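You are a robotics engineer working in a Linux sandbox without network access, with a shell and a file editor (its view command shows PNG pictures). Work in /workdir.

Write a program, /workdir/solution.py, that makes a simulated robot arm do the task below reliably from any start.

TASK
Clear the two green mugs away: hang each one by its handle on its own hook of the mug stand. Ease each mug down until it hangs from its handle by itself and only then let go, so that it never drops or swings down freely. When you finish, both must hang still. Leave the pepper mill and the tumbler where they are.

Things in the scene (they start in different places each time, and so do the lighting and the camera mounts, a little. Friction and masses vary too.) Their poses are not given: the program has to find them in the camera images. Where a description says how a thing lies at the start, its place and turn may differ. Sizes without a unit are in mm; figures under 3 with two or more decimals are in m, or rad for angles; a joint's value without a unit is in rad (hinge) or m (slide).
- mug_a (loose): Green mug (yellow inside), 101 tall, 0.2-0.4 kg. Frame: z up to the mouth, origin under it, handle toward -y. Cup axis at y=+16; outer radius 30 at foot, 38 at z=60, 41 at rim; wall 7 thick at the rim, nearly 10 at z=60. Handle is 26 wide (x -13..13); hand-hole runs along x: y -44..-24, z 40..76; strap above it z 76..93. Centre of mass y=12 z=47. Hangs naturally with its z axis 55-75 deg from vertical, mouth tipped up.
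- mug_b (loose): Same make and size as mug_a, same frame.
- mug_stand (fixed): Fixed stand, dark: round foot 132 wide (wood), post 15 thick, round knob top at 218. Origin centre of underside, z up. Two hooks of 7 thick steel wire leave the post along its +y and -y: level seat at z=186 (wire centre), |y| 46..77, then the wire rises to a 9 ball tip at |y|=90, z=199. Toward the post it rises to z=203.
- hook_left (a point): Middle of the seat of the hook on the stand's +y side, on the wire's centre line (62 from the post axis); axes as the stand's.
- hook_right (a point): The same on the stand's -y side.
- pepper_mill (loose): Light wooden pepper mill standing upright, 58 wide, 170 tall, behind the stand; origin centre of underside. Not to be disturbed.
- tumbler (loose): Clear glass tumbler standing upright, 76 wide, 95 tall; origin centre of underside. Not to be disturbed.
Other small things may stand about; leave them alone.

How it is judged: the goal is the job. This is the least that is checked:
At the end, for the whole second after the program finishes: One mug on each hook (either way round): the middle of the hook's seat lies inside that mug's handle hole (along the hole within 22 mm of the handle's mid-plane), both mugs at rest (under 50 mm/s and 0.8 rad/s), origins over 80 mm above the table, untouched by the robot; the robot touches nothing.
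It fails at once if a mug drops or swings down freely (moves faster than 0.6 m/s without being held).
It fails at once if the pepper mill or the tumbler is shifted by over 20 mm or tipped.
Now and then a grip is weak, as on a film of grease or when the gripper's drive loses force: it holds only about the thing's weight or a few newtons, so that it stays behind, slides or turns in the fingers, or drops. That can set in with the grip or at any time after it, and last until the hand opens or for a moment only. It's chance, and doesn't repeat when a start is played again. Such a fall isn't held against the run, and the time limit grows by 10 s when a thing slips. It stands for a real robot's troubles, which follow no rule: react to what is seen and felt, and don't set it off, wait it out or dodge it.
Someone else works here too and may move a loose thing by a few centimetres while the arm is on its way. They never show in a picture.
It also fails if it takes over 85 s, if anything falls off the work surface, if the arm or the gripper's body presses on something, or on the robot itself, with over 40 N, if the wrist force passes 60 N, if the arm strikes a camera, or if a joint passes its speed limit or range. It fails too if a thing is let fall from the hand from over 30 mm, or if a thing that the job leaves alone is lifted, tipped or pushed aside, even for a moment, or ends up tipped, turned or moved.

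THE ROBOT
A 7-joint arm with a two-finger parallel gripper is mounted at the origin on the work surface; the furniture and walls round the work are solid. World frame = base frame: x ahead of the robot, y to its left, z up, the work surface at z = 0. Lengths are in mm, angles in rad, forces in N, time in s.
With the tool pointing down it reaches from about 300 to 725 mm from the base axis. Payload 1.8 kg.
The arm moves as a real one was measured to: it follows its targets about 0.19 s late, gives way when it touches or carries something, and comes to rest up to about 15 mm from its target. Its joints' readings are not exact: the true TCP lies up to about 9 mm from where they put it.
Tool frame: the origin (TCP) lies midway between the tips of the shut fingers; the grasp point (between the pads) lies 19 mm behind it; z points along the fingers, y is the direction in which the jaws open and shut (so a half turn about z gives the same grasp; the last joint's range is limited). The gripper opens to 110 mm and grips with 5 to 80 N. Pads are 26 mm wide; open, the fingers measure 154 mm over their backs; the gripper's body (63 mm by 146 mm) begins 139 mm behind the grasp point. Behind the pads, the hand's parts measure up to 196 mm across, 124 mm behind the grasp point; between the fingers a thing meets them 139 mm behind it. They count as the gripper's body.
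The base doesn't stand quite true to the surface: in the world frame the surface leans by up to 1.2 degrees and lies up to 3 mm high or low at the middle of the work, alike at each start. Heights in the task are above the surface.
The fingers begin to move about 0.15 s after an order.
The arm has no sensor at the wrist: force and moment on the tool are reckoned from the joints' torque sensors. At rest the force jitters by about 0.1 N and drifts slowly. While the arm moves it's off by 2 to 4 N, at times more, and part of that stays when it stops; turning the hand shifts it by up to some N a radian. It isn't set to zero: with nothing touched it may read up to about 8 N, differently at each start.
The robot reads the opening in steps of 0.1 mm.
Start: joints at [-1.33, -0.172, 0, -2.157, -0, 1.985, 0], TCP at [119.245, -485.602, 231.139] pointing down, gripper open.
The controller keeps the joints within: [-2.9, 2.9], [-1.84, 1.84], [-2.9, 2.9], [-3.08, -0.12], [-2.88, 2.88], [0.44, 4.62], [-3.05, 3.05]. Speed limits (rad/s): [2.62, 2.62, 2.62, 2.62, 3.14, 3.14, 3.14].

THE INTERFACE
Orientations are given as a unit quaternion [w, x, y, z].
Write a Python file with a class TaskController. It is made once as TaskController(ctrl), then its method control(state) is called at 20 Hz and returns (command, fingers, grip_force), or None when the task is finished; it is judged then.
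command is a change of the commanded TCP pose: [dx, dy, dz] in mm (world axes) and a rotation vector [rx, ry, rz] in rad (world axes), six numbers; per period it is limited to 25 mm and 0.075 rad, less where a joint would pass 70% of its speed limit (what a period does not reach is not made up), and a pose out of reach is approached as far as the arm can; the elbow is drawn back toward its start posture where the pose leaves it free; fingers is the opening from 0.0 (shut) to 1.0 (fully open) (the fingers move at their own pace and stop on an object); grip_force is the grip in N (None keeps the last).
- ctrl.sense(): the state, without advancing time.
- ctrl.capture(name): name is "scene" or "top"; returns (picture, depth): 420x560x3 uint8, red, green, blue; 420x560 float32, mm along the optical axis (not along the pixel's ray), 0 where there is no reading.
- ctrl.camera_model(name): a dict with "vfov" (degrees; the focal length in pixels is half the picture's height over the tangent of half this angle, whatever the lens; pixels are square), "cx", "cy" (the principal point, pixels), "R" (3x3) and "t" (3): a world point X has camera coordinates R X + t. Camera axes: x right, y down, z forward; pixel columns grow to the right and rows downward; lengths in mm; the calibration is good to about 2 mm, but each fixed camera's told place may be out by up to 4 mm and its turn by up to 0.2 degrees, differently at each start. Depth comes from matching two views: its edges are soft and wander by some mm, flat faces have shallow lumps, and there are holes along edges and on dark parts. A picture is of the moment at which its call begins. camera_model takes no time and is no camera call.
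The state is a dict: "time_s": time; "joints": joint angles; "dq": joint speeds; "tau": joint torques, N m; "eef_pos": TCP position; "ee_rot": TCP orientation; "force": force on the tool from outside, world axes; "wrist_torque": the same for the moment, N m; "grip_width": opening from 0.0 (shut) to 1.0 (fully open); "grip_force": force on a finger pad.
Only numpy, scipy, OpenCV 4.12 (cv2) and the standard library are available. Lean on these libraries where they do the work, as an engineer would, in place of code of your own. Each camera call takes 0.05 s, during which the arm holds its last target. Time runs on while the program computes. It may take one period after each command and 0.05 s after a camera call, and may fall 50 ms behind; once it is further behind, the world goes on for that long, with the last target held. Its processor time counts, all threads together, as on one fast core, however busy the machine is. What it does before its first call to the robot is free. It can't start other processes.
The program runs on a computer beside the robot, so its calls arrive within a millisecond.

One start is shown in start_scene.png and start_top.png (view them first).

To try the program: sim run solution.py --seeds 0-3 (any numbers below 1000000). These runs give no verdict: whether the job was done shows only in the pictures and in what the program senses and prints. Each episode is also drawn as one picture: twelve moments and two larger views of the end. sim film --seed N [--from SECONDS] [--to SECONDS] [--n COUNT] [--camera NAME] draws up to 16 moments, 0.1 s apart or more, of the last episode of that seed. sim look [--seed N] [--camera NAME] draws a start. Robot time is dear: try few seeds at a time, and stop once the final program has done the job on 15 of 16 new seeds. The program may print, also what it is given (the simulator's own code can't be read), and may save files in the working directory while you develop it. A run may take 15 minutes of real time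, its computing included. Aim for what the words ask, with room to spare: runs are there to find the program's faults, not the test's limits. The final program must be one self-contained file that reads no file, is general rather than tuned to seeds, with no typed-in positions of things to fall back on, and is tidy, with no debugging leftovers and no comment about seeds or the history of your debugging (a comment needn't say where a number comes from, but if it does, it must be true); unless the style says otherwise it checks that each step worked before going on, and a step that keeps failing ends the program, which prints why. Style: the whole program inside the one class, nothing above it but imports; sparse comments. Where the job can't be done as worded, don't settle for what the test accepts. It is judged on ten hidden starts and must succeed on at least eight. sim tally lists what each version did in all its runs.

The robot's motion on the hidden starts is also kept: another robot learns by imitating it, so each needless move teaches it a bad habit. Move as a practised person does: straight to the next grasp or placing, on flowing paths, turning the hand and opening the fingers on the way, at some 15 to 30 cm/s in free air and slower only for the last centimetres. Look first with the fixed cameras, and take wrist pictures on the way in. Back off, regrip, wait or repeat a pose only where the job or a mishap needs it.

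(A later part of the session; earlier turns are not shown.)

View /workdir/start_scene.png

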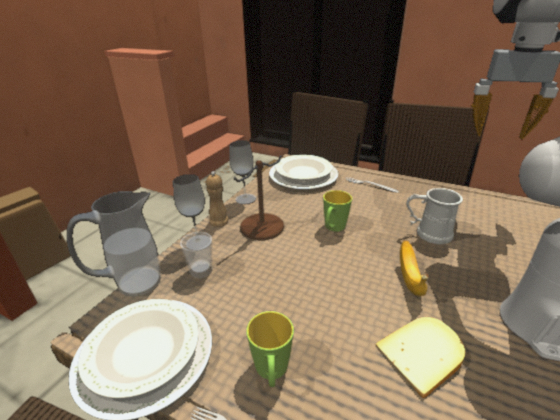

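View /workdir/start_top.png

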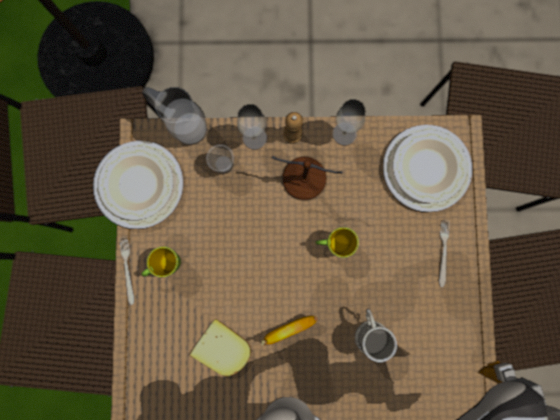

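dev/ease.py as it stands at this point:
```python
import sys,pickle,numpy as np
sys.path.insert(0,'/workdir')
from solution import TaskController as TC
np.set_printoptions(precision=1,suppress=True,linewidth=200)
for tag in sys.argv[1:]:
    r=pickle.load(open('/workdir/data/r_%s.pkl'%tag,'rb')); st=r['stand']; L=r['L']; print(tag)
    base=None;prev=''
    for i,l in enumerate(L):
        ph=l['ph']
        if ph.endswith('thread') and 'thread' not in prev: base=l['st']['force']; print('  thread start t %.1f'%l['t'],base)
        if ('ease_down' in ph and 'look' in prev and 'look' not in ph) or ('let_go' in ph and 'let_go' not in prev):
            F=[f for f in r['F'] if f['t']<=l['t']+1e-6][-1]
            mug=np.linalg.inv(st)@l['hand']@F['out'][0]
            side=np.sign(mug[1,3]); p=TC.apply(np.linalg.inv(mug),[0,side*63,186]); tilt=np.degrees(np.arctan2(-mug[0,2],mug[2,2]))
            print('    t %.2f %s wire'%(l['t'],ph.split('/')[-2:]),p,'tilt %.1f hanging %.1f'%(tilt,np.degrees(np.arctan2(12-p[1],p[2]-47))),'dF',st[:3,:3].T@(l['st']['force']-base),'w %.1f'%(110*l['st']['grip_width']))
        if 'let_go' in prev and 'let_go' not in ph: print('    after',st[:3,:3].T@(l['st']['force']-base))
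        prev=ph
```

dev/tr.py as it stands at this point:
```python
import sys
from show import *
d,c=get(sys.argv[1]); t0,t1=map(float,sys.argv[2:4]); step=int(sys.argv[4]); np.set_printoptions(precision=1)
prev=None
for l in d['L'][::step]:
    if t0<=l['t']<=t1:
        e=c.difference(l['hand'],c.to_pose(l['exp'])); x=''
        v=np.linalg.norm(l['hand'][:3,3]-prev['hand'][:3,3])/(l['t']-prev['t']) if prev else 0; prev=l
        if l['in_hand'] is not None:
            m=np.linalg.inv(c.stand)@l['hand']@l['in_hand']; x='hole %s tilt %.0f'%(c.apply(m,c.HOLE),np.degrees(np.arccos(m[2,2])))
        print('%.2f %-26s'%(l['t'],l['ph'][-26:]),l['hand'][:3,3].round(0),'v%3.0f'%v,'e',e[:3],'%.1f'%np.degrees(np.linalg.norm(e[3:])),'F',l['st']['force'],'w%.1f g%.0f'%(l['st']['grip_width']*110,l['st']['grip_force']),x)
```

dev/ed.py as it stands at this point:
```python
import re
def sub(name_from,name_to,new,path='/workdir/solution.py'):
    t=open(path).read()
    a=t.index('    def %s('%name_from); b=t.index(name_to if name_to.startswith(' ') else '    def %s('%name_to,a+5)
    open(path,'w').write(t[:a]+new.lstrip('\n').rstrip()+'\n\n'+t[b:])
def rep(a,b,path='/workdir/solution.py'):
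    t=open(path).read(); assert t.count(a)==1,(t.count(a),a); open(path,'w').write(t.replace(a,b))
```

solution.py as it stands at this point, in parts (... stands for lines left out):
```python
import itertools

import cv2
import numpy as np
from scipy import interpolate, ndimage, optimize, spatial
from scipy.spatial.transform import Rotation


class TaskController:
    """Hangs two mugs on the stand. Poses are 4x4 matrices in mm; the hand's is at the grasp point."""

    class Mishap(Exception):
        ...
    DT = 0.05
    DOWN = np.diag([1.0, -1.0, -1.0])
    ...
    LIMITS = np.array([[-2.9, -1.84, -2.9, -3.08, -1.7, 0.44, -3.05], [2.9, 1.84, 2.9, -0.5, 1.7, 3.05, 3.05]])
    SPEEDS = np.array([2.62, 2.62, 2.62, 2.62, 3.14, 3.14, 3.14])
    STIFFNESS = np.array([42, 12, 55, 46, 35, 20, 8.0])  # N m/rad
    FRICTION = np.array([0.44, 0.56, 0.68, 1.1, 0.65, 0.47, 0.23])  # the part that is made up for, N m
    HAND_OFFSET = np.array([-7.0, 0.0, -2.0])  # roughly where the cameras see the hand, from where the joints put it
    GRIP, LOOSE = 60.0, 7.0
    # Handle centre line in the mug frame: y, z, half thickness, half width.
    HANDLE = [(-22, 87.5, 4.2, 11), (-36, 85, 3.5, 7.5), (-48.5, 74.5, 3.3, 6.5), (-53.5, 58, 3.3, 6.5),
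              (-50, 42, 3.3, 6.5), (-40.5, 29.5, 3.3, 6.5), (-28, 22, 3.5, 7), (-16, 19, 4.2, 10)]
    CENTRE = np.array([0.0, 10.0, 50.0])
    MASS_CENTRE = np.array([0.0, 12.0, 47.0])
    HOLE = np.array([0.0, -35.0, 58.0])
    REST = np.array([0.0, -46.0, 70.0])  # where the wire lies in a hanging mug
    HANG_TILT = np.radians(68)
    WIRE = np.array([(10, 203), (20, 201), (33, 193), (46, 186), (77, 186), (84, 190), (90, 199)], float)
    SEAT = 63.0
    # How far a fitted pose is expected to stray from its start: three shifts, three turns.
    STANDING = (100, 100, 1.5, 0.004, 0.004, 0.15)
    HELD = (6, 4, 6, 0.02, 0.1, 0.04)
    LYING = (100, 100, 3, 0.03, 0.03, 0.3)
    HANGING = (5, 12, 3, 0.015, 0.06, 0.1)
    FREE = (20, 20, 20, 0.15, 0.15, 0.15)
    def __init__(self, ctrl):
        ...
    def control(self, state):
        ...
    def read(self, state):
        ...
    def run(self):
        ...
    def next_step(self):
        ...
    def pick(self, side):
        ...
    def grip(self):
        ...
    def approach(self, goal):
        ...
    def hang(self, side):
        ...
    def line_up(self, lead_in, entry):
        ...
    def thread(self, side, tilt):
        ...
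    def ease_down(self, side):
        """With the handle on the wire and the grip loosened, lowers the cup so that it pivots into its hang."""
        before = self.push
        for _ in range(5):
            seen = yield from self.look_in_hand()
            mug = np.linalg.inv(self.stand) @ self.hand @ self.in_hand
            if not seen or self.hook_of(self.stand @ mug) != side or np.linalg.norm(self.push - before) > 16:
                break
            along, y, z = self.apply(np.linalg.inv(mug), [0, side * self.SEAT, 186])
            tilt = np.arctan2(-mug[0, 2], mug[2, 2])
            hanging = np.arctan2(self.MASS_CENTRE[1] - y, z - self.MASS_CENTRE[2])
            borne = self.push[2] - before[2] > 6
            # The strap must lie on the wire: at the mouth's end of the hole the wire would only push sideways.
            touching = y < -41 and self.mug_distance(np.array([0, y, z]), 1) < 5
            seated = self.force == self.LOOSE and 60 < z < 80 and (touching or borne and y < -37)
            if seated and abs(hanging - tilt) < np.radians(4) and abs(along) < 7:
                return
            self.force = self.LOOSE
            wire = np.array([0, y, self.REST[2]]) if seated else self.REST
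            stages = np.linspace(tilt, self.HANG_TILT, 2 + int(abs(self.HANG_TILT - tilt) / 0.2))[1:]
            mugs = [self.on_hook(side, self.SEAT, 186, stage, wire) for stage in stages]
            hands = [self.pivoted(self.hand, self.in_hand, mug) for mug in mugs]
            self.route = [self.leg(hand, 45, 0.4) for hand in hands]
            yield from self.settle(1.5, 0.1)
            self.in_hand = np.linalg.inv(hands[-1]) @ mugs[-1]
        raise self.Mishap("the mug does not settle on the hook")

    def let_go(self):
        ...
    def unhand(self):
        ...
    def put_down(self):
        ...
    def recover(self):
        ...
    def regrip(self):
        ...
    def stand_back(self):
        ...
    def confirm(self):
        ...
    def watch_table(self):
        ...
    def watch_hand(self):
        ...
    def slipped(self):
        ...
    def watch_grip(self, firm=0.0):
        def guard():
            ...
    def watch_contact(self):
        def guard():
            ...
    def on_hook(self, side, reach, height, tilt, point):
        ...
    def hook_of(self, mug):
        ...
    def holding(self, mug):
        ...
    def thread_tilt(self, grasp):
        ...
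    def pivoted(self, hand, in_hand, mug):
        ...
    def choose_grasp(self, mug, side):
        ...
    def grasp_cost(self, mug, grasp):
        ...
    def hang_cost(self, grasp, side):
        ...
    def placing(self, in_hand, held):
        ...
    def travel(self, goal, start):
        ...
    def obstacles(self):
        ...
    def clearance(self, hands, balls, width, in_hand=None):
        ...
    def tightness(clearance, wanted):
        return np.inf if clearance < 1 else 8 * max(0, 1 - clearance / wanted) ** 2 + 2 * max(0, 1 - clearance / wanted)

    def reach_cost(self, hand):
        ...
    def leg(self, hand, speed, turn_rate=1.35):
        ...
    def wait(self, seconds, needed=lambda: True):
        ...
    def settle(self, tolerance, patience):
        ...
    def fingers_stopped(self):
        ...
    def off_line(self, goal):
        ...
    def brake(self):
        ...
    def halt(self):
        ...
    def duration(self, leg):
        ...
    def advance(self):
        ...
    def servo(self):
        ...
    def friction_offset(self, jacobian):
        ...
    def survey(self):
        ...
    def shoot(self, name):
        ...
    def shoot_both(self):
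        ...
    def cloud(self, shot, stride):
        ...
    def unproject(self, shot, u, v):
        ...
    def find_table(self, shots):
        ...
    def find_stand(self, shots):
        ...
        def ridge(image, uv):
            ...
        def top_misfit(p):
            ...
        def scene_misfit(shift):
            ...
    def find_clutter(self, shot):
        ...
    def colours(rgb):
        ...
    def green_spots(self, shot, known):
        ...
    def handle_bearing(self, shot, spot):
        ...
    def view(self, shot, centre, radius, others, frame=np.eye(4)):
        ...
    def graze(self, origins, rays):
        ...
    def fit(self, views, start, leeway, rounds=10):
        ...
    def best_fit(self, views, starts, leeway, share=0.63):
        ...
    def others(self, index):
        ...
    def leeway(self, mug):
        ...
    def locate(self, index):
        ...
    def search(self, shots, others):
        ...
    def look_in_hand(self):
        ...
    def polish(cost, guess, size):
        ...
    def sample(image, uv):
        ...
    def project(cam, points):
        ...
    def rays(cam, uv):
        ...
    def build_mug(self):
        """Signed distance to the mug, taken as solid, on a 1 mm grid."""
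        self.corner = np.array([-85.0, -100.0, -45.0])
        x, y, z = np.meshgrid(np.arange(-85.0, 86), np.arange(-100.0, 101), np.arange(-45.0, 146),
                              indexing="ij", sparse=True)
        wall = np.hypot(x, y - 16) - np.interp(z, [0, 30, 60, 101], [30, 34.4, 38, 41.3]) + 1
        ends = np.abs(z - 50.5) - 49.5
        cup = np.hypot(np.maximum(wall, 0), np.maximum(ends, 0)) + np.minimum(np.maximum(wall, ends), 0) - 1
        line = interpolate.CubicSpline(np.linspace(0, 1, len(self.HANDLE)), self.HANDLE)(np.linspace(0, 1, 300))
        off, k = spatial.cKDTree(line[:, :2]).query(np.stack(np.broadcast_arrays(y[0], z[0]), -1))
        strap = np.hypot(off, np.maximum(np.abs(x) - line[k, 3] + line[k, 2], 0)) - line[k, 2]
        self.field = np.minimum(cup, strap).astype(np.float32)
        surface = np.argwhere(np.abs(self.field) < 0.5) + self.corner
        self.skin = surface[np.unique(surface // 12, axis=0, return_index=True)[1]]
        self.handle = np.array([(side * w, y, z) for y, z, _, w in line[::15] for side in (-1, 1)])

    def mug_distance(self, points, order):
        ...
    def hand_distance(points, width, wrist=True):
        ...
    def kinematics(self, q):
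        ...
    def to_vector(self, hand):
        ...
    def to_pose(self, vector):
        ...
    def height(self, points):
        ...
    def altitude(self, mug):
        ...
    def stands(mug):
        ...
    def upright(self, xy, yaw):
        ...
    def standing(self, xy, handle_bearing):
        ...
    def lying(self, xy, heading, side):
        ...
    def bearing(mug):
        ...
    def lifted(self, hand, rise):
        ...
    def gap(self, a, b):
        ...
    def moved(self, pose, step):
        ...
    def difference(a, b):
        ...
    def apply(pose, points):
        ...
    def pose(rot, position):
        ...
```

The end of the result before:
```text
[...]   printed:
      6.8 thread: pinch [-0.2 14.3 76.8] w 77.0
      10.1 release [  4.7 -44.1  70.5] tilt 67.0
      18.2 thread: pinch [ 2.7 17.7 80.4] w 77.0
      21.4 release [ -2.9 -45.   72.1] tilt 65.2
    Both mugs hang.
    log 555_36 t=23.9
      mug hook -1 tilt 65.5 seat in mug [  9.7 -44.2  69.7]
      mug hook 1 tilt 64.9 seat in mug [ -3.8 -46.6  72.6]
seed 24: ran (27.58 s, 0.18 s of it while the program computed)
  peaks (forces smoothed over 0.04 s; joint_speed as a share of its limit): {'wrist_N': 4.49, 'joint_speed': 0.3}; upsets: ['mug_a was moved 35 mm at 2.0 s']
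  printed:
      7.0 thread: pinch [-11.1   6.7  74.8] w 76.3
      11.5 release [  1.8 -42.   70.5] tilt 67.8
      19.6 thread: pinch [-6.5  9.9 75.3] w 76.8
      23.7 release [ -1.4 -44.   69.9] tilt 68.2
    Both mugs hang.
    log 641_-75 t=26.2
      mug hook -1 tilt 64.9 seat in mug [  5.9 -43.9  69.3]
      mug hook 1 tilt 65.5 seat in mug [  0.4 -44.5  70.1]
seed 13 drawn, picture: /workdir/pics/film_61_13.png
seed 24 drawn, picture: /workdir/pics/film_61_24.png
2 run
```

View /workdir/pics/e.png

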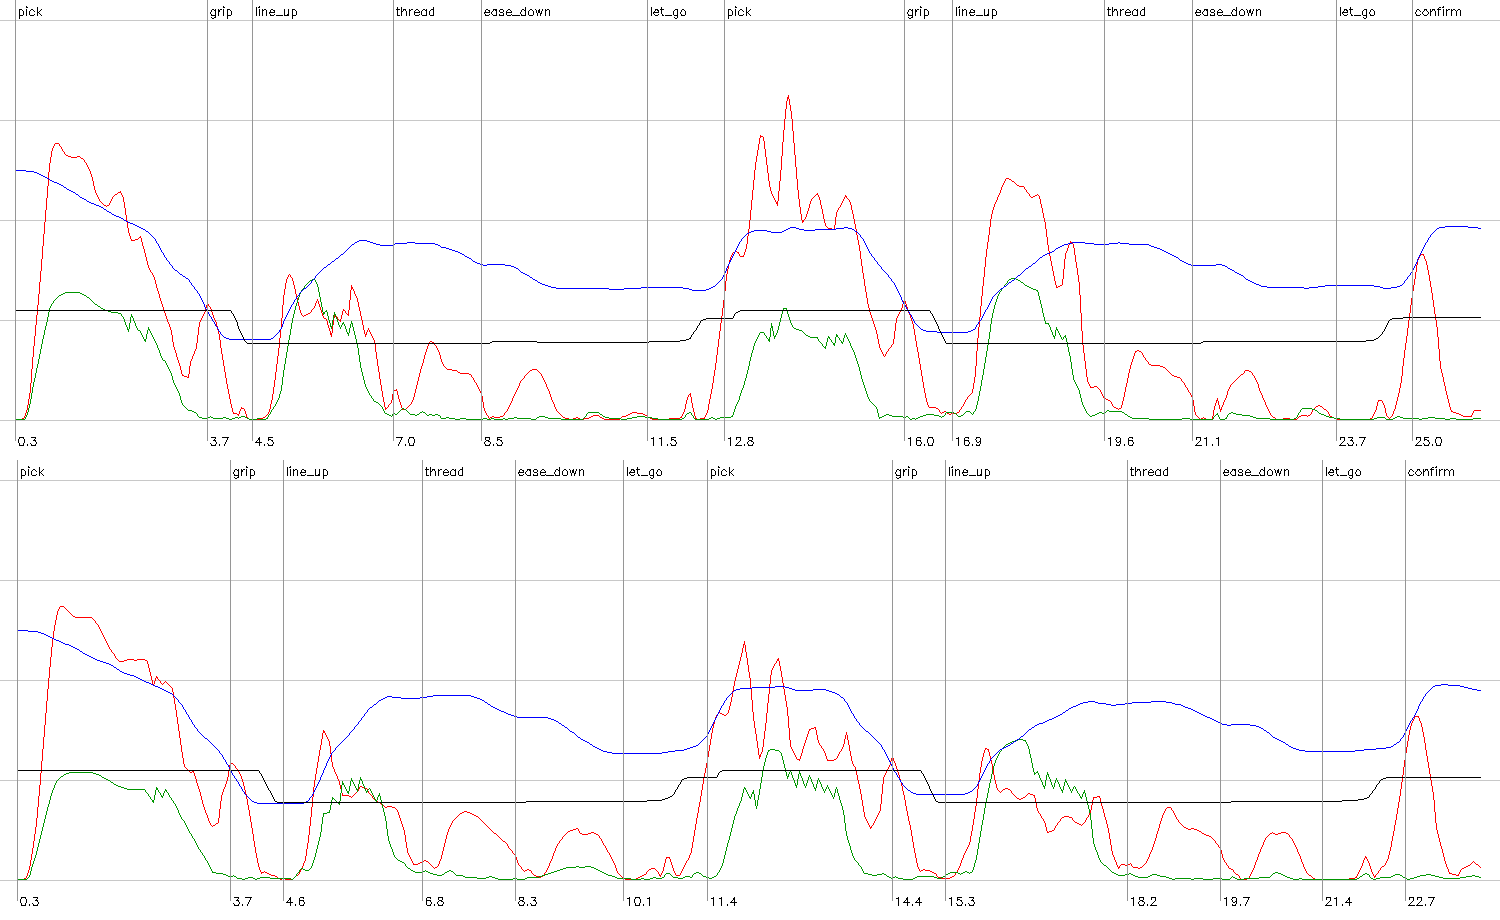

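```bash
cd /workdir/dev && python3 ease.py 641_-75 555_36; python3 tr.py 641_-75 8.3 12.9 3; python3 - <<'E'
import sys; sys.path.insert(0,'/workdir')
from solution import *
c=TaskController(None)
for z in (66,68,70,72,74,76): print(z,[round(float(c.mug_distance(np.array([0,y,z],float),1)),1) for y in (-39,-40,-41,-42,-43,-44,-45)])
E
```

```text
641_-75
  thread start t 7.0 [-1.2 -3.1 -2.1]
    t 8.68 ['ease_down', 'settle'] wire [  0.6 -42.4  66.3] tilt 43.6 hanging 70.4 dF [-0.7  0.3  2.3] w 76.3
    t 10.13 ['ease_down', 'settle'] wire [  0.7 -41.4  70. ] tilt 70.8 hanging 66.7 dF [-1.8  2.9  4.4] w 77.9
    t 10.98 ['ease_down', 'settle'] wire [  0.9 -41.8  70.3] tilt 70.6 hanging 66.6 dF [1.  1.  6.9] w 77.9
    t 11.48 ['hang', 'let_go'] wire [  0.8 -42.   70.5] tilt 68.6 hanging 66.5 dF [2.3 0.7 6.4] w 77.9
    after [ 2.  -0.3  2. ]
  thread start t 19.6 [-0.8 -1.7 -2.3]
    t 21.28 ['ease_down', 'settle'] wire [ -0.9 -41.4  67.7] tilt 42.7 hanging 68.8 dF [-0.4 -0.1  1. ] w 76.8
    t 22.78 ['ease_down', 'settle'] wire [  0.2 -43.8  69.7] tilt 72.0 hanging 67.8 dF [-0.6  1.9  6.5] w 78.1
    t 23.68 ['hang', 'let_go'] wire [ -0.4 -44.   69.9] tilt 69.0 hanging 67.7 dF [1.4 0.4 6.3] w 78.1
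    after [ 2.7 -0.6  1.9]
555_36
  thread start t 6.8 [-2.4  3.5 -3.3]
    t 8.48 ['ease_down', 'settle'] wire [ -0.2 -43.2  69. ] tilt 31.7 hanging 68.2 dF [3.4 0.4 1.8] w 77.0
    t 10.08 ['hang', 'let_go'] wire [  3.7 -44.2  70.4] tilt 67.6 hanging 67.3 dF [-0.1  1.6  5.1] w 78.6
    after [2.6 0.1 2.9]
  thread start t 18.2 [-2.  4. -2.]
    t 19.88 ['ease_down', 'settle'] wire [  2.5 -42.6  69.9] tilt 42.2 hanging 67.3 dF [0.7 0.1 0.7] w 77.0
    t 21.38 ['hang', 'let_go'] wire [ -1.9 -45.   72.1] tilt 65.8 hanging 66.2 dF [-1.5  0.1  2.9] w 78.8
    after [3.7 0.8 2.1]
8.33 hang/thread                [ 586. -145.  161.] v  0 e [-1.8  0.5  0.5] 0.1 F [-0.6 -2.2 -1. ] w76.3 g59 hole [ -0.6 -66.7 179.9] tilt 42
8.53 ok_in_hand/shoot_both/wait [ 587. -142.  155.] v 33 e [-1.4  0.1 -0.5] 0.1 F [ 0.  -2.3 -1.1] w76.3 g59 hole [  0.6 -63.6 174. ] tilt 42
8.73 hang/ease_down/settle      [ 588. -142.  155.] v  3 e [-1.2 -0.4  0.7] 0.1 F [-0.6 -3.1 -0.6] w78.4 g7 hole [  0.5 -63.6 175. ] tilt 44
8.88 hang/ease_down/settle      [ 588. -142.  155.] v  3 e [-1.   0.   1.2] 0.0 F [-0.5 -3.9 -0.8] w78.4 g7 hole [  0.7 -63.3 175.2] tilt 44
9.03 hang/ease_down/settle      [ 589. -142.  154.] v  9 e [-0.8  0.4  1.9] 0.1 F [-0.4 -3.3  0.7] w78.4 g7 hole [  1.4 -62.9 174.2] tilt 44
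9.18 hang/ease_down/settle      [ 590. -142.  151.] v 27 e [-0.6  0.7  2.3] 0.3 F [-1.3 -2.5  1.6] w78.3 g7 hole [  3.  -62.5 170.6] tilt 44
9.33 hang/ease_down/settle/wait [ 594. -141.  145.] v 41 e [-0.2  1.1  2.4] 0.2 F [-1.8 -1.1  0.9] w78.2 g7 hole [  6.2 -61.7 165.3] tilt 44
9.48 hang/ease_down/settle/wait [ 599. -142.  140.] v 50 e [1.1 1.4 2.3] 0.2 F [-2.  -1.1  1.5] w78.1 g7 hole [ 11.3 -61.1 159.9] tilt 44
9.63 hang/ease_down/settle/wait [ 604. -143.  135.] v 46 e [2.  1.2 2. ] 0.3 F [-1.2 -2.   1.4] w78.0 g7 hole [ 16.4 -60.8 155.4] tilt 44
9.78 hang/ease_down/settle/wait [ 607. -143.  133.] v 28 e [2.4 1.1 2. ] 0.3 F [-3.  -0.5  1.6] w77.9 g7 hole [ 19.8 -60.8 152.9] tilt 44
9.98 ok_in_hand/shoot_both/wait [ 608. -144.  132.] v  7 e [2.1 0.9 2. ] 0.3 F [-2.4 -0.2  2.3] w77.9 g7 hole [  9.1 -61.7 173.1] tilt 68
10.18 hang/ease_down/settle/wait [ 608. -144.  132.] v  1 e [2.1 0.7 1.8] 0.2 F [-2.4  0.   2.3] w77.9 g7 hole [  9.2 -63.9 176. ] tilt 71
10.33 hang/ease_down/settle/wait [ 608. -144.  132.] v  1 e [2.4 0.4 1.7] 0.2 F [-2.5 -0.5  2.6] w77.9 g7 hole [  9.2 -64.1 176. ] tilt 71
10.48 hang/ease_down/settle/wait [ 608. -144.  132.] v  2 e [ 2.9 -0.2  1.7] 0.3 F [-1.7 -1.2  3.5] w77.9 g7 hole [  9.  -63.9 175.8] tilt 71
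10.63 hang/ease_down/settle/wait [ 608. -145.  131.] v  4 e [ 3.4 -1.2  1.6] 0.5 F [-0.9 -1.6  4.4] w77.9 g7 hole [  8.8 -64.  175.5] tilt 71
10.83 ok_in_hand/shoot_both/wait [ 608. -145.  131.] v  1 e [ 3.7 -1.5  1.8] 0.5 F [-0.7 -2.5  4.6] w77.9 g7 hole [ 10.6 -63.7 173.4] tilt 68
11.03 hang/ease_down/settle/wait [ 607. -145.  131.] v  1 e [ 3.5 -1.5  1.9] 0.5 F [ 0.1 -1.9  4.9] w77.9 g7 hole [  9.2 -64.  175.6] tilt 71
11.18 hang/ease_down/settle/wait [ 607. -145.  131.] v  5 e [ 2.7 -1.4  1.9] 0.4 F [ 0.8 -2.3  5.1] w77.9 g7 hole [  8.5 -64.  176. ] tilt 71
11.38 ok_in_hand/shoot_both/wait [ 606. -145.  132.] v  7 e [ 1.  -1.2  1.3] 0.3 F [ 1.  -2.7  4.7] w77.9 g7 hole [  9.1 -64.  174.9] tilt 68
11.58 hang/let_go                [ 605. -145.  132.] v  2 e [ 0.1 -1.   0.1] 0.2 F [ 1.1 -3.1  4.4] w78.2 g5 
11.73 hang/let_go                [ 605. -145.  132.] v  0 e [-0.  -1.  -0.3] 0.2 F [ 0.9 -2.9  4. ] w78.2 g5 
11.88 hang/let_go                [ 605. -145.  132.] v  1 e [-0.1 -0.9 -0.4] 0.2 F [ 1.5 -2.8  4. ] w78.5 g3 
12.03 hang/let_go                [ 605. -145.  132.] v  2 e [-0.3 -0.8 -0.4] 0.1 F [ 1.9 -3.   4.2] w79.0 g2 
12.18 hang/let_go                [ 604. -144.  131.] v 11 e [-1.4 -0.2 -1.3] 0.2 F [ 0.7 -2.9  2. ] w80.4 g0 
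12.33 hang/let_go/wait           [ 602. -143.  130.] v 14 e [-2.9  0.6 -2.6] 0.5 F [ 0.7 -3.3  2.1] w89.3 g0 
12.48 hang/let_go/wait           [ 602. -143.  130.] v  1 e [-2.3  0.5 -3. ] 0.5 F [ 1.  -3.4  1.8] w100.9 g0 
12.63 hang/let_go/wait           [ 601. -143.  132.] v 20 e [-0.3 -0.1 -3.9] 0.3 F [ 1.4 -3.2  1.1] w101.8 g0 
12.78 hang/let_go/wait           [ 593. -142.  141.] v 77 e [ 1.4 -0.8 -4.1] 0.4 F [ 1.7 -3.2 -0.6] w101.9 g0 
66 [9.2, 8.3, 7.4, 6.5, 5.5, 4.6, 3.7]
68 [8.2, 7.4, 6.5, 5.6, 4.7, 3.8, 2.9]
70 [7.0, 6.2, 5.4, 4.6, 3.8, 2.9, 2.0]
72 [5.7, 5.0, 4.2, 3.4, 2.6, 1.8, 1.0]
74 [4.3, 3.6, 2.9, 2.2, 1.4, 0.6, -0.2]
76 [2.7, 2.1, 1.5, 0.8, 0.1, -0.7, -1.4]
```

```bash
cd /workdir/dev && cat > e20.py <<'E'
from ed import *
rep("HANG_TILT = np.radians(68)","HANG_TILT = np.radians(66.5)")
rep("touching = y < -41 and self.mug_distance(np.array([0, y, z]), 1) < 5","touching = y < -40.5 and self.mug_distance(np.array([0, y, z]), 1) < 5.5")
rep("abs(hanging - tilt) < np.radians(4)","abs(hanging - tilt) < np.radians(5)")
rep('''        return np.inf if clearance < 1 else 8 * max(0, 1 - clearance / wanted) ** 2 + 2 * max(0, 1 - clearance / wanted)
''','''        lack = max(0, 1 - clearance / wanted)
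        return np.inf if clearance < 1 else 8 * lack ** 2 + 2 * lack
''')
E
python3 e20.py; sed -n '/def find_stand/,$p' ../solution.py; awk 'length>120{print FNR}' ../solution.py; python3 - <<'E'
import ast,re
s=open('/workdir/solution.py').read(); t=ast.parse(s); c=t.body[-1]
for n in c.body:
    names=[n.name] if hasattr(n,'name') else [x.id for tt in getattr(n,'targets',[]) for x in ast.walk(tt) if isinstance(x,ast.Name)]
    for k in names:
        if len(re.findall(r'self\.%s\b'%k,s))==0: print('unused',k)
for m in('itertools','interpolate','ndimage','optimize','spatial'): print(m,len(re.findall(m+r'\.',s)))
print(len(s.splitlines()))
E
```

```text
    def find_stand(self, shots):
        top, scene = self.cams["top"], self.cams["scene"]
        red, light = {}, {}
        for name, shot in shots.items():
            rgb = cv2.GaussianBlur(shot["rgb"], (0, 0), 0.6)
            total = rgb @ np.ones(3, np.float32) + 30
            red[name], light[name] = (rgb[..., 0] - rgb[..., 1]) / total, np.sqrt(total) / 100

        # The foot is a red-brown disc at table height, within the arm's reach.
        radius = 66 * top["focal"] / top["origin"][2]
        r = np.hypot(*np.mgrid[-32:33, -32:33]) / radius
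        disc, ring = r < 0.95, (r > 1.05) & (r < 1.3)
        match = cv2.filter2D(np.clip(red["top"], 0.05, 0.18), -1, disc / disc.sum() - ring / ring.sum())
        rays = self.rays(top, np.argwhere(np.ones_like(match))[:, ::-1])
        places = top["origin"] + rays * (12 - self.height(top["origin"])) / (rays @ self.table[:3, 2:3])
        usable = (np.hypot(*places[:, :2].T) < 850) & (shots["top"]["depth"].ravel() < top["origin"][2] + 120)
        match = match.ravel() * usable
        if match.max() < 0.04:
            raise self.Mishap("cannot find the stand")
        foot = places[match.argmax()]

        along = np.linspace(14, 89, 26)
        wire = np.vstack([np.c_[0 * along, s * along, np.interp(along, *self.WIRE.T)] for s in (-1, 1)])
        angle = np.linspace(0, 2 * np.pi, 48, endpoint=False)
        circle = np.c_[np.cos(angle), np.sin(angle), 0 * angle]
        place = lambda x, y, yaw: self.upright([x, y], yaw / 90)

        def ridge(image, uv):
            tangent = np.vstack([np.gradient(half, axis=0) for half in np.split(uv, 2)])
            across = 3 * tangent[:, ::-1] * [1, -1] / np.linalg.norm(tangent, axis=1, keepdims=True)
            left, middle, right = self.sample(image, np.array([uv - across, uv, uv + across]))
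            return np.clip(np.minimum(left, right) - middle, 0, 0.08).mean()

        def top_misfit(p):
            stand = place(*p)
            inner, outer = self.sample(red["top"], self.project(top, self.apply(
                stand, np.array([63 * circle, 69 * circle]) + [0, 0, 10])))
            return -ridge(red["top"], self.project(top, self.apply(stand, wire))) - (inner - outer).mean()

        guess = min(([*foot[:2], yaw] for yaw in np.arange(-140, 141, 3.0)), key=top_misfit)
        self.stand = place(*self.polish(top_misfit, guess, 2.0))
        if ridge(red["top"], self.project(top, self.apply(self.stand, wire))) < 0.012:
            raise self.Mishap("cannot make out the hooks")

        # Where the scene camera sees the post, the knob and the wires.
        pixel = np.linalg.norm(self.stand[:3, 3] + [0, 0, 170] - scene["origin"]) / scene["focal"]
        post = self.project(scene, self.apply(self.stand, np.outer(np.linspace(90, 190, 12), [0, 0, 1])))
        knob = self.project(scene, self.apply(self.stand, [0, 0, 208]))
        cap = circle[28:45:2, :2]
        rim = np.vstack([post + [7.5 / pixel, 0], post - [7.5 / pixel, 0], knob + cap * 10 / pixel])
        outward = np.vstack([np.tile([1, 0], (12, 1)), np.tile([-1, 0], (12, 1)), cap])
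        hooks = self.project(scene, self.apply(self.stand, wire))

        def scene_misfit(shift):
            inner, outer = self.sample(light["scene"], np.array([rim - outward, rim + outward]) + shift)
            return -(outer - inner).mean() - ridge(light["scene"], hooks + shift) - ridge(red["scene"], hooks + shift)

        guess = min(itertools.product(np.arange(-6.0, 7), repeat=2), key=lambda s: scene_misfit(np.array(s)))
        shift = self.polish(scene_misfit, guess, 0.7)

        # Share the two cameras' disagreement out, so that both put the hooks in the same place.
        middle = self.apply(self.stand, [0, 0, 195])
        sights = [(top, self.project(top, middle), 3.5), (scene, self.project(scene, middle) + shift, 2.8)]
        normal = np.diag([0, 0, 1 / 2.5 ** 2])
        target = normal @ middle
        across = []
        for cam, uv, sigma in sights:
            ray = self.rays(cam, uv[None])[0]
            across.append(np.eye(3) - np.outer(ray, ray) / (ray @ ray))
            normal, target = normal + across[-1] / sigma ** 2, target + across[-1] @ cam["origin"] / sigma ** 2
        agreed = np.linalg.solve(normal, target)
        for (cam, _, _), projector in zip(sights, across):
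            cam["origin"] = cam["origin"] + projector @ (agreed - cam["origin"])
        self.stand[:3, 3] += agreed - middle
        self.table[2, 3] += (agreed - middle)[2]
        balls = lambda points, size: np.c_[self.apply(self.stand, points), np.full(len(points), size)]
        self.rods = np.vstack([balls(wire, 4), balls(np.outer(np.arange(15, 205, 7), [0, 0, 1]), 7.5),
                               balls([[0, 0, 208]], 11)])
        self.fixed = np.vstack([self.rods, balls(np.vstack([59 * circle[::2], 35 * circle[::4]]) + [0, 0, 7], 7)])

    def find_clutter(self, shot):
        points = self.cloud(shot, 2)
        height = self.height(points)
        points = points[(height > 18) & (height < 300) & (np.hypot(*points[:, :2].T) > 190)]
        x, y, _ = self.apply(np.linalg.inv(self.stand), points).T
        keep = (np.hypot(x, y) > 72) & ((np.abs(x) > 40) | (np.abs(y) > 120))
        keep &= self.hand_distance(self.apply(np.linalg.inv(shot["hand"]), points), 110) > 60
        for mug in self.mugs:
            keep &= self.mug_distance(self.apply(np.linalg.inv(mug), points), 0) > 22
        cells, counts = np.unique(np.round(points[keep] / 14), axis=0, return_counts=True)
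        cells = 14 * cells[counts > 1]
        # Thin rims read too low, so tall things get a lid above their highest reading nearby.
        nearby = spatial.cKDTree(cells[:, :2]).query_ball_point(cells[:, :2], 45)
        lids = np.c_[cells[:, :2], [cells[group, 2].max() + 14 for group in nearby]]
        cells = np.vstack([cells, np.unique(lids[lids[:, 2] > 60], axis=0)])
        self.fixed = np.vstack([self.fixed, np.c_[cells, np.full(len(cells), 7.0)]])

    @staticmethod
    def colours(rgb):
        """A measure that is near zero off the mugs, the mugs' mask, and the mask of their green outside."""
        r, g, b = cv2.split(cv2.GaussianBlur(rgb, (0, 0), 0.7))
        tint = g - (r + b) / 2
        mask = (tint > 0.11 * g + 1.5) & (r < 1.38 * g)
        return tint, mask, mask & (g > 1.1 * r)

    def green_spots(self, shot, known):
        """Rough centres of the mugs in a picture, leaving out known ones."""
        _, mask, green = self.colours(shot["rgb"])
        _, labels, stats, _ = cv2.connectedComponentsWithStats(mask.astype(np.uint8))
        spots = []
        for k in np.flatnonzero((stats[:, 4] > 150) & (stats[:, 4] < 9000)):
            blob = labels == k
            points = self.unproject(shot, *np.nonzero(blob)[::-1])
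            for mug in known:
                points = points[self.mug_distance(self.apply(np.linalg.inv(mug), points), 0) > 20]
            if (blob & green).sum() > 15 and len(points) > 120 and 5 < np.median(self.height(points)) < 230:
                spots.append(np.r_[np.median(points[:, :2], axis=0), np.percentile(points[:, 2], 90) - 36])
        return spots

    def handle_bearing(self, shot, spot):
        _, mask, _ = self.colours(shot["rgb"])
        bearings = np.radians(np.arange(0, 360, 6))
        ring = spot + np.stack([np.c_[r * np.cos(bearings), r * np.sin(bearings), 0 * bearings + 15]
                                for r in (52, 58, 64)])
        hits = self.sample(mask.astype(np.float32), self.project(shot["cam"], ring)).sum(0)
        return bearings[ndimage.gaussian_filter1d(hits, 1, mode="wrap").argmax()]

    def view(self, shot, centre, radius, others, frame=np.eye(4)):
        """Sight lines along the outline of the mug near a place, and points on its surface, in a given frame."""
        cam = shot["cam"]
        distance = (centre - cam["origin"]) @ cam["rot"][2]
        middle = self.project(cam, centre)
        reach = radius * cam["focal"] / distance
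        u0, v0 = np.clip(middle - reach, 0, [550, 410]).astype(int)
        u1, v1 = np.clip(middle + reach, [u0 + 10, v0 + 10], [560, 420]).astype(int)
        tint, mask, green = self.colours(shot["rgb"][v0:v1, u0:u1])
        depth = shot["depth"][v0:v1, u0:u1]
        by_green = cv2.dilate(green.astype(np.uint8), np.ones((5, 5)))
        green &= np.abs(depth - distance) < 0.8 * radius
        # A finger can cut the yellow mouth off from the green outside; its depth still puts it on the mug.
        v, u = np.nonzero(mask & (depth > 0))
        near = np.linalg.norm(self.unproject(shot, u + u0, v + v0) - centre, axis=1) < 60
        _, labels = cv2.connectedComponents(mask.astype(np.uint8))
        blobs = np.flatnonzero(np.bincount(np.r_[labels[green], labels[v, u][near]], minlength=1) > 8)
        contours = cv2.findContours(np.isin(labels, blobs).astype(np.uint8), cv2.RETR_LIST, cv2.CHAIN_APPROX_NONE)[0]
        # Of the holes in the mask only the handle's is real, and that one is bordered by green.
        real = lambda c: len(c) > 10 and (cv2.contourArea(c, True) < 0 or self.sample(by_green, c).mean() > 0.7)
        uv = np.vstack([np.zeros((0, 2))] + [c[:, 0] for c in contours if real(c)])
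        nearest = cv2.erode(np.where(depth > 0, depth, 1e4).astype(np.float32), np.ones((9, 9)))
        uv = uv[(uv > 2).all(1) & (uv < [u1 - u0 - 3, v1 - v0 - 3]).all(1)]
        uv = uv[self.sample(nearest, uv) > distance - 0.9 * radius][::1 + len(uv) // 260]

        outward = -np.c_[self.sample(cv2.Sobel(tint, -1, 1, 0), uv), self.sample(cv2.Sobel(tint, -1, 0, 1), uv)]
        outward /= np.linalg.norm(outward, axis=1, keepdims=True) + 1e-9
        steps = np.arange(-2.5, 2.6, 0.5)
        fall = np.maximum(-np.diff(self.sample(tint, uv[:, None] + outward[:, None] * steps[:, None])), 0) ** 3
        uv = uv + outward * (fall @ (steps[:-1] + 0.25) / (fall.sum(1) + 1e-9))[:, None] + [u0, v0]
        rays = self.rays(cam, uv)
        rays /= np.linalg.norm(rays, axis=1, keepdims=True)

        v, u = np.nonzero(cv2.erode(green.astype(np.uint8), np.ones((5, 5))))
        points = self.unproject(shot, u + u0, v + v0)[::1 + len(u) // 50]
        span = np.linalg.norm(centre - cam["origin"])
        before = cam["origin"] + rays[:, None] * (span + np.arange(-120, 10, 8.0))[:, None]
        keep = self.hand_distance(self.apply(np.linalg.inv(shot["hand"]), before), shot["width"], False).min(1) > 10
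        offsets = self.rods[:, :3] - cam["origin"]
        ahead = rays @ offsets.T
        beside = np.sqrt(np.maximum((offsets ** 2).sum(1) - ahead ** 2, 0)) - self.rods[:, 3]
        keep &= ~((beside < 4) & (ahead < span + 45)).any(1)
        for other in others:
            back = np.linalg.inv(other)
            keep &= self.graze(self.apply(back, cam["origin"]), rays @ other[:3, :3])[1] > 4
            points = points[self.mug_distance(self.apply(back, points), 0) > 12]
        back = np.linalg.inv(frame)
        return (np.tile(self.apply(back, cam["origin"]), (keep.sum(), 1)), rays[keep] @ frame[:3, :3],
                outward[keep] @ cam["rot"][:2] @ frame[:3, :3], self.apply(back, points))

    def graze(self, origins, rays):
        """For sight lines in the mug frame: the point where each comes closest to the mug, and how close."""
        rows = np.arange(len(rays))
        point = origins + rays * ((self.CENTRE - origins) * rays).sum(1, keepdims=True)
        for steps, order in ((np.arange(-68, 69, 4.0), 0), (np.arange(-3, 3.1, 1.5), 1)):
            line = point[:, None] + rays[:, None] * steps[:, None]
            distance = self.mug_distance(line, order)
            point = line[rows, distance.argmin(1)]
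        return point, distance.min(1)

    def fit(self, views, start, leeway, rounds=10):
        """Robust Gauss-Newton fit of the mug's pose; also gives the number of outline points it explains."""
        origins, rays, outward, points = (np.vstack(part) for part in zip(*views))
        prior = np.diag(1 / np.square(leeway))
        centred = self.pose(np.eye(3), self.CENTRE)
        start = body = start @ centred
        n = len(rays)
        for k in range(rounds):
            mug = body @ np.linalg.inv(centred)
            back, rot = np.linalg.inv(mug), mug[:3, :3]
            touch = np.vstack([self.graze(self.apply(back, origins), rays @ rot)[0], self.apply(back, points)])
            probes = self.mug_distance(touch[:, None] + np.vstack([np.zeros(3), np.eye(3), -np.eye(3)]), 1)
            miss, normal = probes[:, 0], (probes[:, 1:4] - probes[:, 4:]) @ rot.T
            normal[:n] -= rays * (normal[:n] * rays).sum(1, keepdims=True)
            normal /= np.linalg.norm(normal, axis=1, keepdims=True) + 1e-6
            facing = (normal[:n] * outward).sum(1) > 0.3
            scale = max(1.5, 1.5 * 1.45 ** (rounds - 3 - k))
            weight = np.r_[facing / (1 + (miss[:n] / scale) ** 2) / 4, 1 / (1 + (miss[n:] / (scale + 3)) ** 2) / 500]
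            rows = np.c_[normal, np.cross((touch - self.CENTRE) @ rot.T, normal)]
            body = self.moved(body, np.linalg.solve(rows.T @ (rows * weight[:, None]) + prior,
                                                    rows.T @ (weight * miss) + prior @ self.difference(start, body)))
        return body @ np.linalg.inv(centred), (facing / (1 + (miss[:n] / 2.5) ** 4)).sum()

    def best_fit(self, views, starts, leeway, share=0.63):
        """The best of the fits, and its score if it explains enough of the outline, else zero."""
        mug, score = max((self.fit(views, start, leeway) for start in starts), key=lambda found: found[1])
        return mug, score * (score > max(22, share * sum(len(view[0]) for view in views)))

    def others(self, index):
        return [mug for k, mug in enumerate(self.mugs) if k != index]

    def leeway(self, mug):
        """None for a pose in which no mug can rest."""
        if self.hook_of(mug):
            return self.HANGING
        if abs(self.altitude(mug)) < 15:
            return self.STANDING if mug[2, 2] > 0.99 else self.LYING if abs(mug[2, 2]) < 0.35 else None

    def locate(self, index):
        """Updates the pose of a mug that is not held; stops to search if it is not near where it was."""
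        mug, others = self.mugs[index], self.others(index)
        start, leeway, good = np.linalg.inv(self.stand) @ mug, self.leeway(mug), 0
        for attempt in range(4):
            shots = yield from self.shoot_both()
            if leeway:
                views = [self.view(shot, self.apply(mug, self.CENTRE), 125, others, self.stand) for shot in shots]
                found, good = self.best_fit(views, [start], leeway)
                # A partly hidden mug's fit wanders, so the old pose stays for as long as it explains the pictures.
                found = mug if self.fit(views, start, leeway, 1)[1] > 0.88 * good else self.stand @ found
            if not good and (attempt or not leeway):
                self.brake()
                found, good = yield from self.search(shots, others)
            if good:
                self.mugs[index], self.seen_from = found, shots[1]["hand"]
                return
            yield
        raise self.Mishap("cannot find the mug")

    def search(self, shots, others):
        angles = np.radians(np.arange(0, 360, 30))
        for spot in [spot for shot in shots for spot in self.green_spots(shot, others)]:
            views = [self.view(shot, spot, 130, others) for shot in shots]
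            starts = [self.on_hook(side, self.SEAT, 186, self.HANG_TILT, self.REST) for side in (-1, 1)]
            starts += [self.standing(spot[:2], angle) for angle in angles]
            starts += [self.lying(spot[:2], angle, side) for angle in angles for side in (-1, 1)]
            rough = []
            for k in range(0, len(starts), 4):
                rough += [self.fit(views, start, self.leeway(start)) + (self.leeway(start),)
                          for start in starts[k:k + 4]]
                yield
            mug, _, leeway = max(rough, key=lambda found: found[1])
            mug, good = self.best_fit(views, [mug], leeway)
            if good and self.leeway(mug):
                return mug, good
        return None, 0

    def look_in_hand(self):
        shots = yield from self.shoot_both()
        views = [self.view(shot, self.apply(shot["hand"] @ self.in_hand, self.CENTRE), 115,
                           self.others(self.active), shot["hand"]) for shot in shots]
        found, good = self.best_fit(views, [self.in_hand], self.HELD)
        if not good:
            yield
            turns = self.pose(Rotation.from_euler("y", [[0], [0.35], [-0.35], [0.7], [-0.7]]).as_matrix(), 0)
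            found, good = self.best_fit(views, turns @ self.in_hand, self.FREE, 0.78)
        held = good and self.mug_distance(np.linalg.inv(found)[:3, 3], 1) < 25
        if held:
            self.in_hand, self.seen_from = found, shots[1]["hand"]
        return held

    @staticmethod
    def polish(cost, guess, size):
        simplex = guess + size * np.vstack([np.zeros(len(guess)), np.eye(len(guess))])
        return optimize.minimize(cost, guess, method="Nelder-Mead", options=dict(initial_simplex=simplex, xatol=0.05)).x

    @staticmethod
    def sample(image, uv):
        return ndimage.map_coordinates(image, [uv[..., 1], uv[..., 0]], order=1, mode="nearest")

    @staticmethod
    def project(cam, points):
        local = (points - cam["origin"]) @ cam["rot"].T
        return local[..., :2] / local[..., 2:] * cam["focal"] + cam["centre"]

    @staticmethod
    def rays(cam, uv):
        return np.c_[(uv - cam["centre"]) / cam["focal"], np.ones(len(uv))] @ cam["rot"]

    # ---------------------------------------------------------------- shapes and geometry

    def build_mug(self):
        """Signed distance to the mug, taken as solid, on a 1 mm grid."""
        self.corner = np.array([-85.0, -100.0, -45.0])
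        x, y, z = np.meshgrid(np.arange(-85.0, 86), np.arange(-100.0, 101), np.arange(-45.0, 146),
                              indexing="ij", sparse=True)
        wall = np.hypot(x, y - 16) - np.interp(z, [0, 30, 60, 101], [30, 34.4, 38, 41.3]) + 1
        ends = np.abs(z - 50.5) - 49.5
        cup = np.hypot(np.maximum(wall, 0), np.maximum(ends, 0)) + np.minimum(np.maximum(wall, ends), 0) - 1
        line = interpolate.CubicSpline(np.linspace(0, 1, len(self.HANDLE)), self.HANDLE)(np.linspace(0, 1, 300))
        off, k = spatial.cKDTree(line[:, :2]).query(np.stack(np.broadcast_arrays(y[0], z[0]), -1))
        strap = np.hypot(off, np.maximum(np.abs(x) - line[k, 3] + line[k, 2], 0)) - line[k, 2]
        self.field = np.minimum(cup, strap).astype(np.float32)
        surface = np.argwhere(np.abs(self.field) < 0.5) + self.corner
        self.skin = surface[np.unique(surface // 12, axis=0, return_index=True)[1]]
        self.handle = np.array([(side * w, y, z) for y, z, _, w in line[::15] for side in (-1, 1)])

    def mug_distance(self, points, order):
        grid = (points - self.corner).reshape(-1, 3).T
        return ndimage.map_coordinates(self.field, grid, order=order, mode="nearest").reshape(points.shape[:-1])

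    @staticmethod
    def hand_distance(points, width, wrist=True):
        x, y, behind = np.abs(points[..., 0]), np.abs(points[..., 1]), 19 - points[..., 2]
        outside = lambda *gaps: np.sqrt(sum(np.maximum(gap, 0) ** 2 for gap in gaps))
        back = width / 2 + np.interp(behind, [0, 40, 80, 158], [5, 23, 41, 43])
        finger = outside(x - np.where(behind > 115, 19, 13), np.maximum(width / 2 - y, y - back),
                         np.abs(behind - 79) - 79)
        distance = np.minimum(finger, outside(x - 32, y - 73, np.abs(behind - 195) - 37))
        if wrist:
            distance = np.minimum(distance, outside(np.hypot(x, y) - 80, np.abs(behind - 340) - 95))
        return distance

    def kinematics(self, q):
        frame, frames = np.eye(4), []
        for angle, a, d, twist in zip(q, (0, 0, 0, 82.5, -82.5, 0, 88), (333, 0, 316, 0, 384, 0, 329.3),
                                      (0, -1, 1, 1, -1, 1, 1)):
            c, s, straight = np.cos(angle), np.sin(angle), 1 - abs(twist)
            frame = frame @ np.array([[c, -s, 0, a], [s * straight, c * straight, -twist, -twist * d],
                                      [s * twist, c * twist, straight, straight * d], [0, 0, 0, 1]])
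            frames.append(frame)
        axes, origins = np.array(frames)[:, :3, 2], np.array(frames)[:, :3, 3]
        return frame, np.vstack([np.cross(axes, frame[:3, 3] - origins).T, axes.T])

    def to_vector(self, hand):
        """Position, lean and heading; the heading is unwrapped to suit the last joint's range."""
        axis = np.cross([0, 0, -1], hand[:3, 2])
        lean = axis / np.sinc(np.arccos(np.clip(-hand[2, 2], -1, 1)) / np.pi)
        ahead = Rotation.from_rotvec(-lean).apply(hand[:3, 0])
        bearing = np.arctan2(hand[1, 3], hand[0, 3])
        heading = (np.arctan2(ahead[1], ahead[0]) - bearing + np.pi) % (2 * np.pi) - np.pi + bearing
        return np.r_[hand[:3, 3], lean[:2], heading]

    def to_pose(self, vector):
        rot = Rotation.from_rotvec(vector[..., 3:] * [1, 1, 0]) * Rotation.from_rotvec(vector[..., 3:] * [0, 0, 1])
        return self.pose(rot.as_matrix() @ self.DOWN, vector[..., :3])

    def height(self, points):
        return (points - self.table[:3, 3]) @ self.table[:3, 2]

    def altitude(self, mug):
        return self.height(self.apply(mug, self.skin)).min()

    @staticmethod
    def stands(mug):
        return mug[2, 2] > 0.95

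    def upright(self, xy, yaw):
        foot = np.r_[xy, -self.height(np.r_[xy, 0]) / self.table[2, 2]]
        return self.pose(self.table[:3, :3] @ Rotation.from_euler("z", yaw).as_matrix(), foot)

    def standing(self, xy, handle_bearing):
        return self.upright(xy, handle_bearing + np.pi / 2) @ self.pose(np.eye(3), -self.CENTRE * [1, 1, 0])

    def lying(self, xy, heading, side):
        """On its side, rolled over until the handle touches the table."""
        rot = Rotation.from_euler("zx", [64 * side, 83], degrees=True).as_matrix()
        return self.upright(xy, heading) @ self.pose(rot, [0, 0, 36] - rot @ [0, 16, 50])

    @staticmethod
    def bearing(mug):
        return np.arctan2(-mug[0, 0], mug[1, 0])

    def lifted(self, hand, rise):
        """The hand raised as steeply as it can be without moving across its jaws."""
        up = np.array([0, 0, 1]) - hand[2, 1] * hand[:3, 1]
        return self.pose(hand[:3, :3], hand[:3, 3] + rise * up / np.linalg.norm(up))

    def gap(self, a, b):
        marks = np.array([self.HOLE, [0, 16, 101], [0, 16, 0]])
        return np.linalg.norm(self.apply(a, marks) - self.apply(b, marks), axis=1).max()

    def moved(self, pose, step):
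        return self.pose(Rotation.from_rotvec(step[3:]).as_matrix() @ pose[:3, :3], pose[:3, 3] + step[:3])

    @staticmethod
    def difference(a, b):
        return np.r_[a[:3, 3] - b[:3, 3], Rotation.from_matrix(a[:3, :3] @ b[:3, :3].T).as_rotvec()]

    @staticmethod
    def apply(pose, points):
        return np.asarray(points) @ pose[:3, :3].T + pose[:3, 3]

    @staticmethod
    def pose(rot, position):
        matrix = np.zeros(rot.shape[:-2] + (4, 4))
        matrix[..., :3, :3], matrix[..., :3, 3], matrix[..., 3, 3] = rot, position, 1
        return matrix
unused __init__
unused control
itertools 3
interpolate 1
ndimage 3
optimize 1
spatial 3
1099
```

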